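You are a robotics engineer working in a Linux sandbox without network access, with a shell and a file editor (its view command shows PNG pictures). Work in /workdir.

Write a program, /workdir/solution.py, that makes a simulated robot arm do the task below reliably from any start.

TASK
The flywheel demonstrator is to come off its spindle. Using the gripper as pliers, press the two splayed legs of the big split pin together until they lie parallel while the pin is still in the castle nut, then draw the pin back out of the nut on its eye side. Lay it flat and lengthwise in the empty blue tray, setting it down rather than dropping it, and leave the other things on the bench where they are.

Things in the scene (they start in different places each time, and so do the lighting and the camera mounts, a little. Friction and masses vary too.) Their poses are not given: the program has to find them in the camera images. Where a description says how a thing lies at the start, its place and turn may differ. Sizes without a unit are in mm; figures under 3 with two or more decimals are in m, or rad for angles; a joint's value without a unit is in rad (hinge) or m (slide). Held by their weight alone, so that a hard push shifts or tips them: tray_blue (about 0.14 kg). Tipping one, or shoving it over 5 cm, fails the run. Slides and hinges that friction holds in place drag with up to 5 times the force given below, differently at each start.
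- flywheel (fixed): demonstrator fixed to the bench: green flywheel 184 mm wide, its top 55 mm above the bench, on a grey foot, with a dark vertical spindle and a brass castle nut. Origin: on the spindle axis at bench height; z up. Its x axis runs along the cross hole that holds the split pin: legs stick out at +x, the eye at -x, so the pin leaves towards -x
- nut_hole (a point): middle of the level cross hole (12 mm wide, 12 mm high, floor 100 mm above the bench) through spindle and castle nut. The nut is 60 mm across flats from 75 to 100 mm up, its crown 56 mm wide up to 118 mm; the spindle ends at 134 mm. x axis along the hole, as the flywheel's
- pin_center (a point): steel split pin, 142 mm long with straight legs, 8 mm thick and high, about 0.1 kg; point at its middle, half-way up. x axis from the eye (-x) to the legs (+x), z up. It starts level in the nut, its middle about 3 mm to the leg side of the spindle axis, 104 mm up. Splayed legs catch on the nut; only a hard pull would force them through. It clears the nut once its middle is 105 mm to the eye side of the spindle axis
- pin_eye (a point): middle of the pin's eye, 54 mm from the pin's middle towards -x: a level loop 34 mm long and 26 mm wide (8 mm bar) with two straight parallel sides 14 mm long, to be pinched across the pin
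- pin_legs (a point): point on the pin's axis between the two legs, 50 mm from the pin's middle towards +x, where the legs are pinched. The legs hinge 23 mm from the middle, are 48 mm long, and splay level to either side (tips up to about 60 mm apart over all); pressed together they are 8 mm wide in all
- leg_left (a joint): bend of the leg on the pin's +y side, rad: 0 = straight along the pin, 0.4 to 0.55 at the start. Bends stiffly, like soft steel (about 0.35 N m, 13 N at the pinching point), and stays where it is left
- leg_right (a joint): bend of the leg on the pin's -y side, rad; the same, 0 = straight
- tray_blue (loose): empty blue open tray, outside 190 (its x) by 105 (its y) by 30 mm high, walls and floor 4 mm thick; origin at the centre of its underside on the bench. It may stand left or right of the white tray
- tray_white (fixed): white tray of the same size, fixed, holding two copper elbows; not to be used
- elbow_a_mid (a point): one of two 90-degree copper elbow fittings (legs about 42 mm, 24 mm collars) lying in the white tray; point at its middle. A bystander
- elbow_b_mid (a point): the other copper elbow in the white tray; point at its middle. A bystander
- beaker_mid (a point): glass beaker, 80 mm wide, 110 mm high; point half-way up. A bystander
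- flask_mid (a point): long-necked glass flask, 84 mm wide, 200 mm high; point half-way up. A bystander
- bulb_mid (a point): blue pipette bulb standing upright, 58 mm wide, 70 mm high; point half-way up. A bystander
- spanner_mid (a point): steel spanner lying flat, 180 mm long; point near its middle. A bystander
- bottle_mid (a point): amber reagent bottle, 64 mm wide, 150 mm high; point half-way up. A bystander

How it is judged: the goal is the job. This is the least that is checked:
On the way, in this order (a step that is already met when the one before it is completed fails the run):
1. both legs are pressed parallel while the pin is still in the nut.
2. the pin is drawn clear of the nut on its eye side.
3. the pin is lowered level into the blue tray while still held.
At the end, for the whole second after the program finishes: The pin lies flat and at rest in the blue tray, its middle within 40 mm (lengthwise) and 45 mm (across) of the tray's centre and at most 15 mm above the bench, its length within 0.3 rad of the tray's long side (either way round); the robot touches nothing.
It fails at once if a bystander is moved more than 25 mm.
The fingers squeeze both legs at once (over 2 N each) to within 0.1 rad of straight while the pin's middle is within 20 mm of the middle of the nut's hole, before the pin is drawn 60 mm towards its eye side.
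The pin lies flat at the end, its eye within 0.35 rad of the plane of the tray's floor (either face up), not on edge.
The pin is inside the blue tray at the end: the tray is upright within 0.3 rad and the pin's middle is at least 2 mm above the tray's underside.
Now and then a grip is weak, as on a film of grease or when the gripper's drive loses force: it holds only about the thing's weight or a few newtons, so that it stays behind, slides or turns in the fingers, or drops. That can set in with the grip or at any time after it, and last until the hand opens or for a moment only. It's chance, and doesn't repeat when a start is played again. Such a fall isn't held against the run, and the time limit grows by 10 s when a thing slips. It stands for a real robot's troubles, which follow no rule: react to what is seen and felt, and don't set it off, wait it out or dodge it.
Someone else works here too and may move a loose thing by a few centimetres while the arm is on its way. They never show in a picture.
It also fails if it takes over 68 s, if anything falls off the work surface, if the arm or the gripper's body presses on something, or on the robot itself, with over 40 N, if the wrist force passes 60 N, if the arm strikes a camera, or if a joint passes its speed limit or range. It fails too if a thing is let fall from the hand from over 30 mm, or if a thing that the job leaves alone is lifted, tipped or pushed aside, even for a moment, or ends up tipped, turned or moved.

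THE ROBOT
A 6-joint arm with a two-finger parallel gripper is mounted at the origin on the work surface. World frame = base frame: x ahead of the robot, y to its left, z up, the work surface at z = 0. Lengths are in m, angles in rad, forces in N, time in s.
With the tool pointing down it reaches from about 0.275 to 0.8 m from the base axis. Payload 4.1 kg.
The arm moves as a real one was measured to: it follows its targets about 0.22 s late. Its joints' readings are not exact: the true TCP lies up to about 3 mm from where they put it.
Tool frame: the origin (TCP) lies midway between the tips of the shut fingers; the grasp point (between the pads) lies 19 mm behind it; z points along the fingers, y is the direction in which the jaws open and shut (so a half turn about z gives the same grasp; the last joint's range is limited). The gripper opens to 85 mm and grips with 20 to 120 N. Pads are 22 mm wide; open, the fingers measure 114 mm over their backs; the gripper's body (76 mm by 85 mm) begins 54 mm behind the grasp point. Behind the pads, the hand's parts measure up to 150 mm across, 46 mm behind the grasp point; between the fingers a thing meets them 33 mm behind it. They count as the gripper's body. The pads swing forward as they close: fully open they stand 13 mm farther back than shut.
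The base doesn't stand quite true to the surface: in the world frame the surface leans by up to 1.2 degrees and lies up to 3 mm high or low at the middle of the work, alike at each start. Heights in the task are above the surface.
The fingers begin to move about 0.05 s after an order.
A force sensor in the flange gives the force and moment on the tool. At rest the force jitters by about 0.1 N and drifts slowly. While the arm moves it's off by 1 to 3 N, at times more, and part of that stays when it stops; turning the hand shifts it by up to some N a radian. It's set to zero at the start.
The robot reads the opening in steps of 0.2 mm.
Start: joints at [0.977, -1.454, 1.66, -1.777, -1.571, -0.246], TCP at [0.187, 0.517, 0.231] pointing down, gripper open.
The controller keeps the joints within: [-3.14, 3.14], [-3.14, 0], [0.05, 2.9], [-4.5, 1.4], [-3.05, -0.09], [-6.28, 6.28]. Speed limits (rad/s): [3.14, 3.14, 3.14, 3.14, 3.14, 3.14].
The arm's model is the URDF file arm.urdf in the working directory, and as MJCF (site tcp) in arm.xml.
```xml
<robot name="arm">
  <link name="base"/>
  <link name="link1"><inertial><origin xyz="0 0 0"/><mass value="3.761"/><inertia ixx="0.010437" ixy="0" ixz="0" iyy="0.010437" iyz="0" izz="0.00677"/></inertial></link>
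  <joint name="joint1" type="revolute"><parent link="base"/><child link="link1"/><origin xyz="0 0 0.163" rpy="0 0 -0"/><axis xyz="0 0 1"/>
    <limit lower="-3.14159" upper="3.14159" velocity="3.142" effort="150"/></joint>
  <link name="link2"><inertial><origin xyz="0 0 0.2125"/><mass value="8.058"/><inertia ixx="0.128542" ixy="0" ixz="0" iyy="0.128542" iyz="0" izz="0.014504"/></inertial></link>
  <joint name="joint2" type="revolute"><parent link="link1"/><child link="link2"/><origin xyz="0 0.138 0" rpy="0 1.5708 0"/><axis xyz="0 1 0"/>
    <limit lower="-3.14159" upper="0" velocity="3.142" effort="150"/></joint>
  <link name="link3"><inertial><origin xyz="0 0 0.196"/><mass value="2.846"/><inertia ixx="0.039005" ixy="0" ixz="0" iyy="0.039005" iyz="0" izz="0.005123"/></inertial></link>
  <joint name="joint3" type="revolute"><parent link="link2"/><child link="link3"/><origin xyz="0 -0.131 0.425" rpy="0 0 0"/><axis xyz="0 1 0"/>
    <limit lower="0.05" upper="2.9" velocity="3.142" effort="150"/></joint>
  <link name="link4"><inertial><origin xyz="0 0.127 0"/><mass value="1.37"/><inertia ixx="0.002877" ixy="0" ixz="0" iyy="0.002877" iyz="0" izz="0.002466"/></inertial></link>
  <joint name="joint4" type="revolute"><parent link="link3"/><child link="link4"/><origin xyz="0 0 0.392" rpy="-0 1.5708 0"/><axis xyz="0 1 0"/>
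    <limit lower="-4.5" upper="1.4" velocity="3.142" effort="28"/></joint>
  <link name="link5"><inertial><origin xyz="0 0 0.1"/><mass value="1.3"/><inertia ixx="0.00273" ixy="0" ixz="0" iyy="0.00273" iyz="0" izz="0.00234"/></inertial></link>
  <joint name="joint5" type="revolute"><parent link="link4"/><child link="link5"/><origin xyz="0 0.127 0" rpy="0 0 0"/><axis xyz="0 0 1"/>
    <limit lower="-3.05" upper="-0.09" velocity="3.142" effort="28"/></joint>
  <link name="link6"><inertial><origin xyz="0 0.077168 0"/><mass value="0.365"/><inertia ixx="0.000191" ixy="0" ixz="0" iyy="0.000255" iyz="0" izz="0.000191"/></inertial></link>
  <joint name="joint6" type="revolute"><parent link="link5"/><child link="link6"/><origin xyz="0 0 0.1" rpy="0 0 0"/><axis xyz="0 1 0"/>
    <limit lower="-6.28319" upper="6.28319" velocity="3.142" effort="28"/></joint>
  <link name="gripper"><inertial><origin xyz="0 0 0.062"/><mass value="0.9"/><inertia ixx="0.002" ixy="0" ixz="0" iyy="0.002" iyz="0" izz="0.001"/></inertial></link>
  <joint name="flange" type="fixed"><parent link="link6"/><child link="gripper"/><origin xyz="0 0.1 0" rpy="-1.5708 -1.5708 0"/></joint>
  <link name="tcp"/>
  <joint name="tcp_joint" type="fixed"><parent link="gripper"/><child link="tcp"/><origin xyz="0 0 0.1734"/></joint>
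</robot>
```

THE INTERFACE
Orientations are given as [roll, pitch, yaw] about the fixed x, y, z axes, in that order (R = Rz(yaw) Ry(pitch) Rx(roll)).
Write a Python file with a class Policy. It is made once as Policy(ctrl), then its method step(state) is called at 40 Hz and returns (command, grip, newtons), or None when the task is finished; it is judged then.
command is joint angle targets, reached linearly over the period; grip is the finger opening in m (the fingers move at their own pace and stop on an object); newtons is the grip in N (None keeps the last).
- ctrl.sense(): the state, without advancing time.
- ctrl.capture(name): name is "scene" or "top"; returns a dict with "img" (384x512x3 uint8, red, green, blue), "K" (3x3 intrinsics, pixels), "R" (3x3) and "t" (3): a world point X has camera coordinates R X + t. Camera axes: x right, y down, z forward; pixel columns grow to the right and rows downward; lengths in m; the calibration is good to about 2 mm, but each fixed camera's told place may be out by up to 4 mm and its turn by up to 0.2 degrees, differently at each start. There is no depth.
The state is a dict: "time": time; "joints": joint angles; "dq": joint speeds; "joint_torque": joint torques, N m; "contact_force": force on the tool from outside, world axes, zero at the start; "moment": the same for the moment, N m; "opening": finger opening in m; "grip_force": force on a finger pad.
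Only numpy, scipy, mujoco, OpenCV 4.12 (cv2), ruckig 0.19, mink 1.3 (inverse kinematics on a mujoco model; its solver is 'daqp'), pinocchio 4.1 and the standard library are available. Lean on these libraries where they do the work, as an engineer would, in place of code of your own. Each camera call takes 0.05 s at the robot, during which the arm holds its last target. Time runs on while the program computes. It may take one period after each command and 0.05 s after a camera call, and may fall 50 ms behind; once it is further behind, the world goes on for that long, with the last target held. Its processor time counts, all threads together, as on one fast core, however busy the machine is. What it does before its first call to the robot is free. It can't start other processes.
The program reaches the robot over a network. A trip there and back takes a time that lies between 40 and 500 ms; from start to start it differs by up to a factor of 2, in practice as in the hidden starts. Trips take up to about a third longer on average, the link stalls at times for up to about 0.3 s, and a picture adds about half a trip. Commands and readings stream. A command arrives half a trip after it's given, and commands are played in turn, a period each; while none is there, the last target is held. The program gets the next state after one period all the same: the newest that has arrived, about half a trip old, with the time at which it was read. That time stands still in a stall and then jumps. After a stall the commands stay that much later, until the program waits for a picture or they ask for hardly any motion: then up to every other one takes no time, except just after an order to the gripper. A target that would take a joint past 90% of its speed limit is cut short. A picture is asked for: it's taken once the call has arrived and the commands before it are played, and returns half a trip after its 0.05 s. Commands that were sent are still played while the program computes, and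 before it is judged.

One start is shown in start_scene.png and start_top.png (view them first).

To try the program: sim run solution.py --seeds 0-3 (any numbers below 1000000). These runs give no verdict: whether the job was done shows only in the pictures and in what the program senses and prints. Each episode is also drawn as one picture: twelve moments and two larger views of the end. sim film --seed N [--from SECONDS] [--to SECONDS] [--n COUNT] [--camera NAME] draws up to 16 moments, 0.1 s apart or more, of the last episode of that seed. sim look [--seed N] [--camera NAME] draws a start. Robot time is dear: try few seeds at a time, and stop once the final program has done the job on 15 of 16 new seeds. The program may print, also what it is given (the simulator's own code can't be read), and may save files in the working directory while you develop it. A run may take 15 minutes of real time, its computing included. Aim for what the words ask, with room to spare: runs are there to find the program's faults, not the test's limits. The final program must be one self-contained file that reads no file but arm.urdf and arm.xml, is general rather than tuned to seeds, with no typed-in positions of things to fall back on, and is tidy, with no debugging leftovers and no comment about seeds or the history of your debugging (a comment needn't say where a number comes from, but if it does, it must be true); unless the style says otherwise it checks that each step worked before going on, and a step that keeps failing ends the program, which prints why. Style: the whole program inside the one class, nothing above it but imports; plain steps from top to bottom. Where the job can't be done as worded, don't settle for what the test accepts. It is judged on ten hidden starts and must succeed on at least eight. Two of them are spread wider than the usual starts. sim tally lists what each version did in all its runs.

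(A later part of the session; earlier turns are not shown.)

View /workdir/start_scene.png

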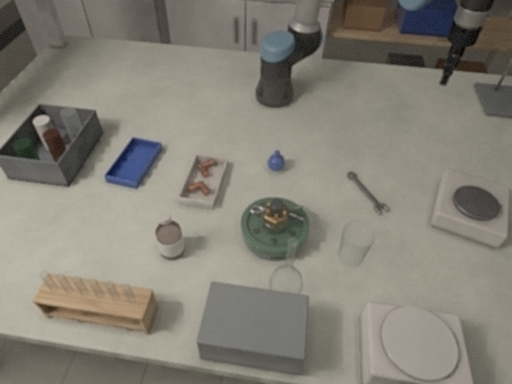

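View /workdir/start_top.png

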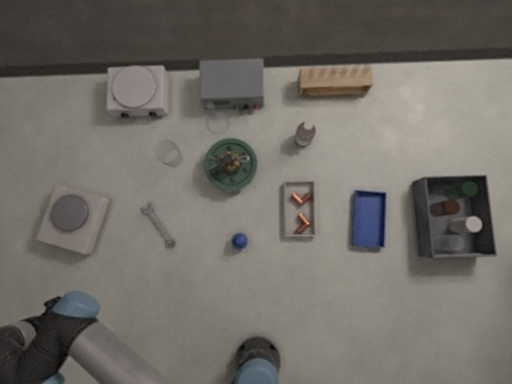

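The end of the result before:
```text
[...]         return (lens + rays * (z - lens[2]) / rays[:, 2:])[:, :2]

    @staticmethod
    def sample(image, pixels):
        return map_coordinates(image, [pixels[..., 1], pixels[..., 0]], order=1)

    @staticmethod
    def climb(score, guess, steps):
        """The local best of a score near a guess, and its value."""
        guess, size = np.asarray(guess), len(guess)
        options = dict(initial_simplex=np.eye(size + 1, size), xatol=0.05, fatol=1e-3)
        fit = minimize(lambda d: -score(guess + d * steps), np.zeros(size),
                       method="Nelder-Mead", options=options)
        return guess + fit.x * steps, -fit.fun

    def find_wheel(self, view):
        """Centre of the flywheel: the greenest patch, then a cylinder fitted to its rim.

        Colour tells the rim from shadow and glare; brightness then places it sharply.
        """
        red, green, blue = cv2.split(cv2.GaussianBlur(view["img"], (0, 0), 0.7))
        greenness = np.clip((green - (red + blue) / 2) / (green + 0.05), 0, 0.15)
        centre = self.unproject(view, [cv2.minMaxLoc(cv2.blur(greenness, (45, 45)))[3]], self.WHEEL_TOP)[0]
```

```bash
cd /workdir && sim run solution.py --seeds 300-307
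```

```text
seed 300: ran (45.94 s, 1.39 s of it while the program computed)
  peaks (forces smoothed over 0.04 s; joint_speed as a share of its limit): {'wrist_N': 17.8, 'joint_speed': 0.62}; upsets: ['tray_blue was moved 15 mm at 33.2 s']
  printed:
    The pin lies in the blue tray.
seed 301: ran (45.33 s, 1.27 s of it while the program computed)
  peaks (forces smoothed over 0.04 s; joint_speed as a share of its limit): {'wrist_N': 17.31, 'joint_speed': 0.79}; upsets: ['tray_blue was moved 23 mm at 30.9 s']
  printed:
    The pin lies in the blue tray.
seed 302: ran (47.19 s, 1.46 s of it while the program computed)
  peaks (forces smoothed over 0.04 s; joint_speed as a share of its limit): {'wrist_N': 18.25, 'joint_speed': 0.74}; upsets: ['tray_blue was moved 35 mm at 33.5 s']
  printed:
    The pin lies in the blue tray.
seed 303: ran (49.19 s, 1.33 s of it while the program computed)
  peaks (forces smoothed over 0.04 s; joint_speed as a share of its limit): {'wrist_N': 21.37, 'joint_speed': 0.62}
  printed:
    The pin lies in the blue tray.
seed 304: ran (45.28 s, 0.85 s of it while the program computed)
  peaks (forces smoothed over 0.04 s; joint_speed as a share of its limit): {'wrist_N': 16.17, 'joint_speed': 0.69}
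  printed:
    The pin lies in the blue tray.
seed 305: ran (45.72 s, 0.6 s of it while the program computed)
  peaks (forces smoothed over 0.04 s; joint_speed as a share of its limit): {'wrist_N': 21.01, 'joint_speed': 0.75}; upsets: ['tray_blue was moved 32 mm at 30.7 s']
  printed:
    The grip is weak; gripping again.
    The pin lies in the blue tray.
seed 306: ran (48.98 s, 1.32 s of it while the program computed)
  peaks (forces smoothed over 0.04 s; joint_speed as a share of its limit): {'wrist_N': 18.46, 'joint_speed': 0.73}; upsets: ['tray_blue was moved 31 mm at 35.0 s']
  printed:
    The grip is weak; gripping again.
    The pin lies in the blue tray.
seed 307: ran (46.54 s, 1.88 s of it while the program computed)
  peaks (forces smoothed over 0.04 s; joint_speed as a share of its limit): {'wrist_N': 19.48, 'joint_speed': 0.69}
  printed:
    The pin lies in the blue tray.
seed 300 drawn, picture: /workdir/pics/film_114_300.png
seed 301 drawn, picture: /workdir/pics/film_114_301.png
seed 302 drawn, picture: /workdir/pics/film_114_302.png
seed 303 drawn, picture: /workdir/pics/film_114_303.png
seed 304 drawn, picture: /workdir/pics/film_114_304.png
seed 305 drawn, picture: /workdir/pics/film_114_305.png
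seed 306 drawn, picture: /workdir/pics/film_114_306.png
seed 307 drawn, picture: /workdir/pics/film_114_307.png
8 run
```

```bash
cd /workdir && sim run solution.py --seeds 308-315
```

```text
seed 308: ran (45.62 s, 1.52 s of it while the program computed)
  peaks (forces smoothed over 0.04 s; joint_speed as a share of its limit): {'wrist_N': 16.77, 'joint_speed': 0.75}; upsets: ['tray_blue was moved 21 mm at 21.8 s']
  printed:
    The pin lies in the blue tray.
seed 309: ran (44.9 s, 1.0 s of it while the program computed)
  peaks (forces smoothed over 0.04 s; joint_speed as a share of its limit): {'wrist_N': 16.7, 'joint_speed': 0.69}
  printed:
    The pin lies in the blue tray.
seed 310: ran (47.63 s, 1.4 s of it while the program computed)
  peaks (forces smoothed over 0.04 s; joint_speed as a share of its limit): {'wrist_N': 18.73, 'joint_speed': 0.8}
  printed:
    The pin lies in the blue tray.
seed 311: ran (45.81 s, 1.48 s of it while the program computed)
  peaks (forces smoothed over 0.04 s; joint_speed as a share of its limit): {'wrist_N': 17.0, 'joint_speed': 0.7}
  printed:
    The pin lies in the blue tray.
seed 312: ran (44.43 s, 1.05 s of it while the program computed)
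  peaks (forces smoothed over 0.04 s; joint_speed as a share of its limit): {'wrist_N': 18.67, 'joint_speed': 0.62}; upsets: ['tray_blue was moved 31 mm at 20.3 s']
  printed:
    The pin lies in the blue tray.
seed 313: ran (43.46 s, 1.51 s of it while the program computed)
  peaks (forces smoothed over 0.04 s; joint_speed as a share of its limit): {'wrist_N': 18.26, 'joint_speed': 0.62}; upsets: ['tray_blue was moved 16 mm at 28.0 s']
  printed:
    The pin lies in the blue tray.
seed 314: ran (45.88 s, 1.01 s of it while the program computed)
  peaks (forces smoothed over 0.04 s; joint_speed as a share of its limit): {'wrist_N': 18.06, 'joint_speed': 0.62}; upsets: ['tray_blue was moved 18 mm at 31.9 s']
  printed:
    The pin lies in the blue tray.
seed 315: ran (44.42 s, 1.06 s of it while the program computed)
  peaks (forces smoothed over 0.04 s; joint_speed as a share of its limit): {'wrist_N': 17.59, 'joint_speed': 0.78}
  printed:
    The pin lies in the blue tray.
seed 308 drawn, picture: /workdir/pics/film_122_308.png
seed 309 drawn, picture: /workdir/pics/film_122_309.png
seed 310 drawn, picture: /workdir/pics/film_122_310.png
seed 311 drawn, picture: /workdir/pics/film_122_311.png
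seed 312 drawn, picture: /workdir/pics/film_122_312.png
seed 313 drawn, picture: /workdir/pics/film_122_313.png
seed 314 drawn, picture: /workdir/pics/film_122_314.png
seed 315 drawn, picture: /workdir/pics/film_122_315.png
8 run
```

```bash
cd /workdir && cat > /tmp/mont.py <<'E'
import cv2,glob,numpy as np
T=[];W=[]
for s in range(300,316):
    f=glob.glob(f'pics/film_1[12][42]_{s}.png')[0]
    im=cv2.imread(f); top=im[675:,:600]
    b,g,r=cv2.split(top.astype(np.float32))
    m=((b-(r+g)/2)/(b+5)>0.3).astype(np.uint8)
    m=cv2.morphologyEx(m,cv2.MORPH_CLOSE,np.ones((7,7)))
    m[330:]=0
    n,l,st,c=cv2.connectedComponentsWithStats(m)
    k=1+st[1:,4].argmax(); x,y=map(int,c[k])
    cr=cv2.resize(top[max(y-50,0):y+50,max(x-50,0):x+50],(300,300),interpolation=cv2.INTER_CUBIC)
    cr=cv2.convertScaleAbs(cr,alpha=1.3)
    cv2.putText(cr,str(s),(4,18),0,0.6,(0,255,255),2);T.append(cr)
    w=cv2.resize(im[675:,600:],(400,300),interpolation=cv2.INTER_AREA);cv2.putText(w,str(s),(4,18),0,0.6,(0,255,255),2);W.append(w)
cv2.imwrite('/tmp/m.png',np.vstack([np.hstack(T[i:i+4]) for i in range(0,16,4)]))
cv2.imwrite('/tmp/w.png',np.vstack([np.hstack(W[i:i+4]) for i in range(0,16,4)]))
E
python3 /tmp/mont.py; sim tally | tail -30
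```

View /tmp/m.png

View /tmp/w.png

```text
versions 1-5: 22 runs
version 6, dev.py: 10 runs, on seeds 4-13; peak wrist force 24 N, highest fall 0 mm, largest shift of a thing to be left alone 0 mm
version 7, dev.py: 6 runs, on seeds 14-19; peak wrist force 64 N, highest fall 170 mm, largest shift of a thing to be left alone 19 mm
version 8, dev.py: 1 runs, on seeds 17; peak wrist force 15 N, highest fall 0 mm, largest shift of a thing to be left alone 0 mm
version 9, dev.py: 8 runs, on seeds 20-27; peak wrist force 25 N, highest fall 0 mm, largest shift of a thing to be left alone 0 mm
version 10, dev2.py: 2 runs, on seeds 0-1; peak wrist force 25 N, highest fall 0 mm, largest shift of a thing to be left alone 0 mm
version 11, dev.py: 1 runs, on seeds 19; peak wrist force 25 N, highest fall 154 mm, largest shift of a thing to be left alone 0 mm
version 12, dev.py: 4 runs, on seeds 28-31; peak wrist force 41 N, highest fall 170 mm, largest shift of a thing to be left alone 18 mm
version 13, dev.py: 3 runs, on seeds 32-34; peak wrist force 33 N, highest fall 149 mm, largest shift of a thing to be left alone 10 mm
version 14, dev.py: 1 runs, on seeds 34; peak wrist force 45 N, highest fall 138 mm, largest shift of a thing to be left alone 0 mm
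version 15, solution.py: 16 runs, on seeds 100-115; peak wrist force 21 N, highest fall 0 mm, largest shift of a thing to be left alone 0 mm
version 16, cap.py: 31 runs, on seeds 105,200-229; peak wrist force 0 N, highest fall 0 mm, largest shift of a thing to be left alone 0 mm
version 17, solution.py as it stands: 17 runs, on seeds 105,300-315; peak wrist force 21 N, highest fall 0 mm, largest shift of a thing to be left alone 0 mm
```

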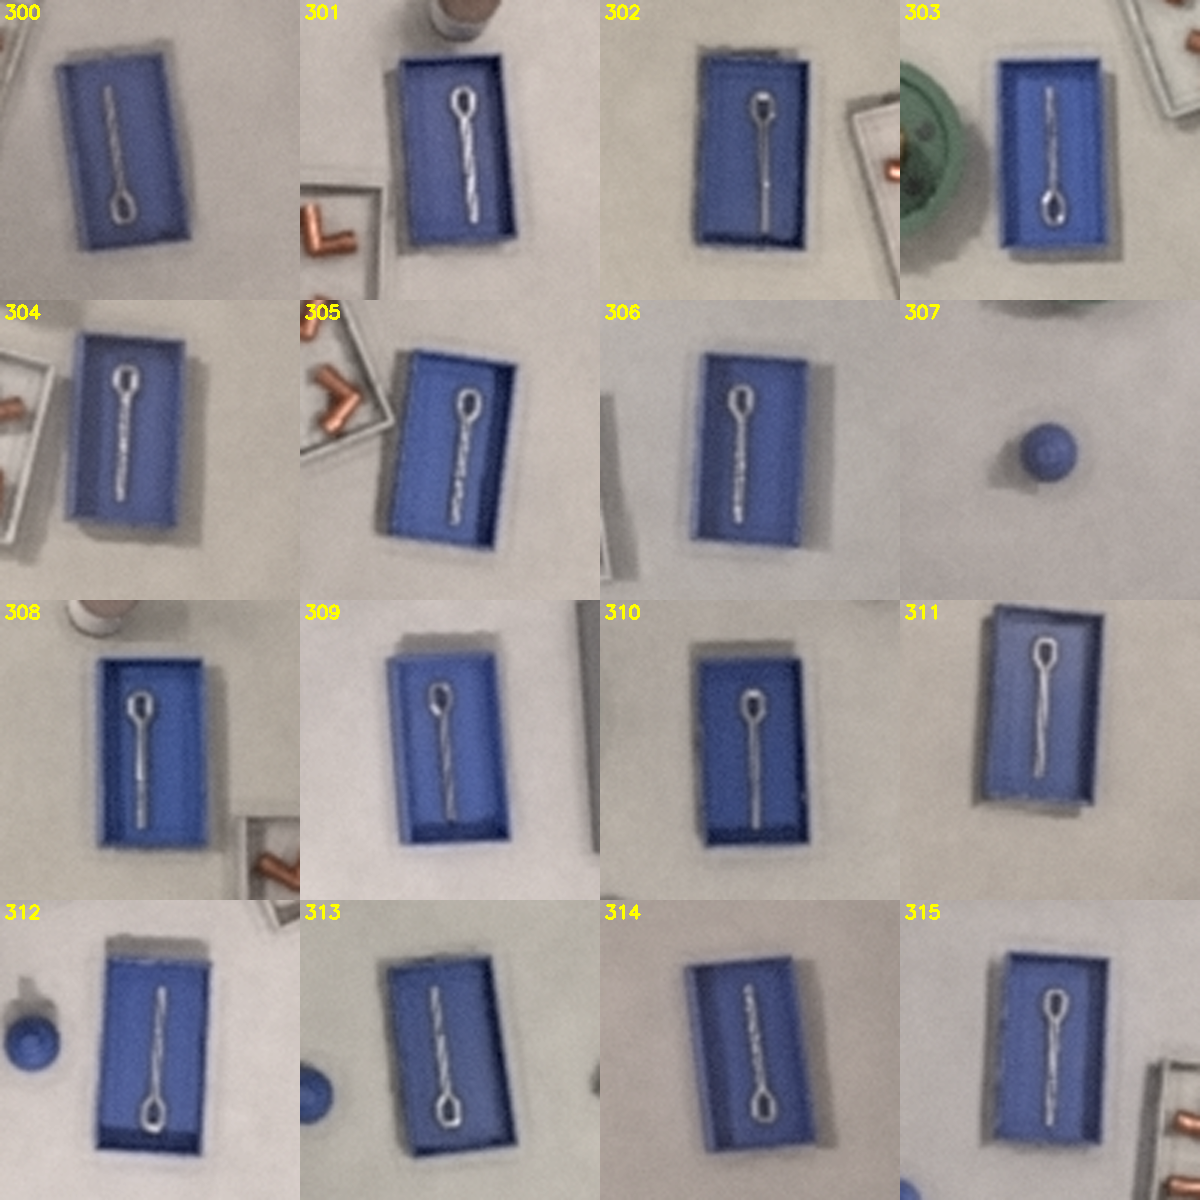

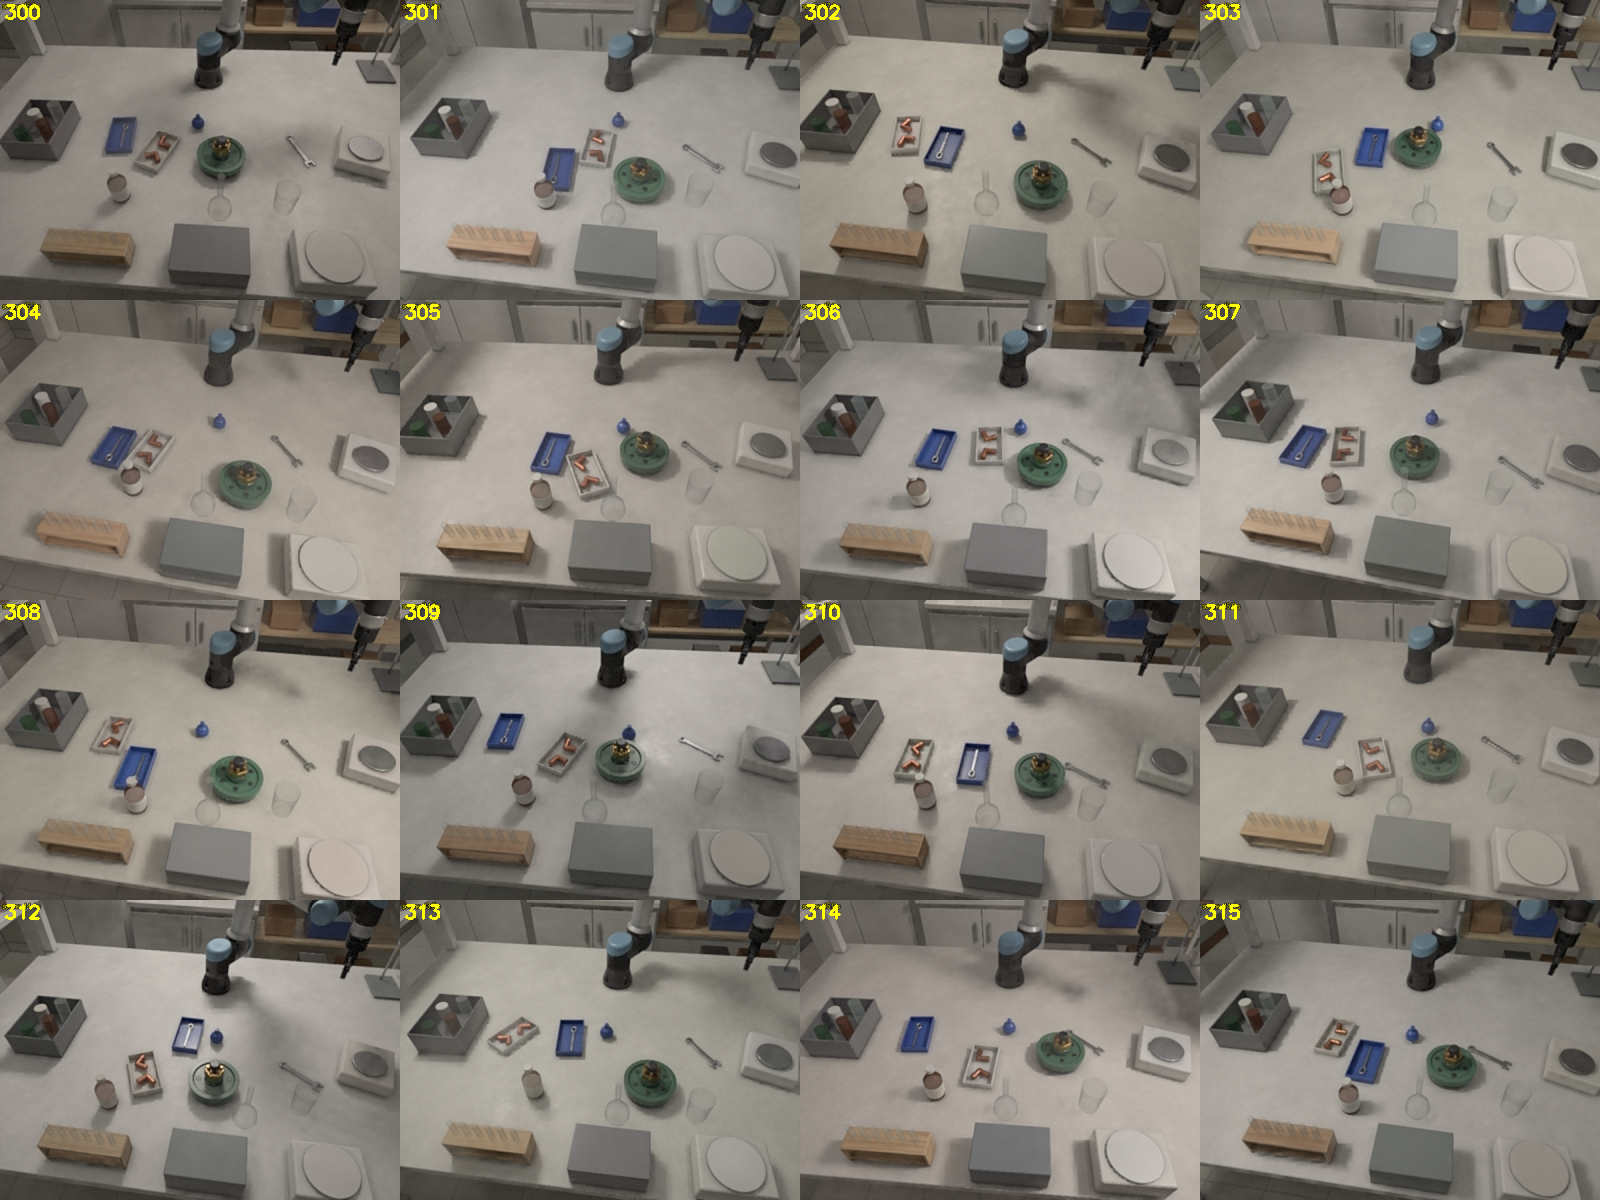

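View /workdir/pics/film_114_307.png

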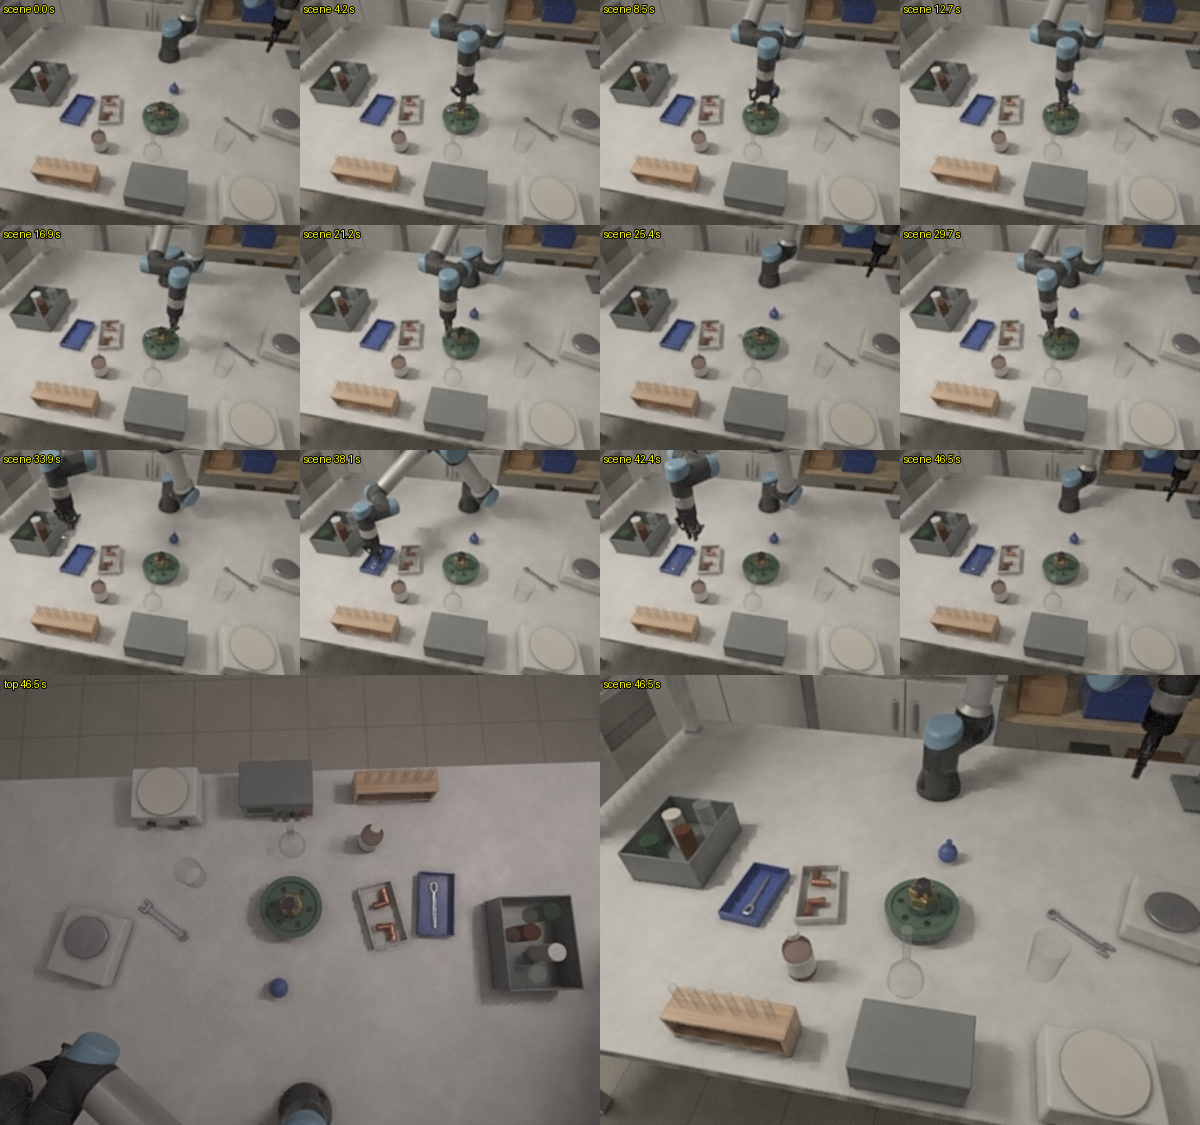

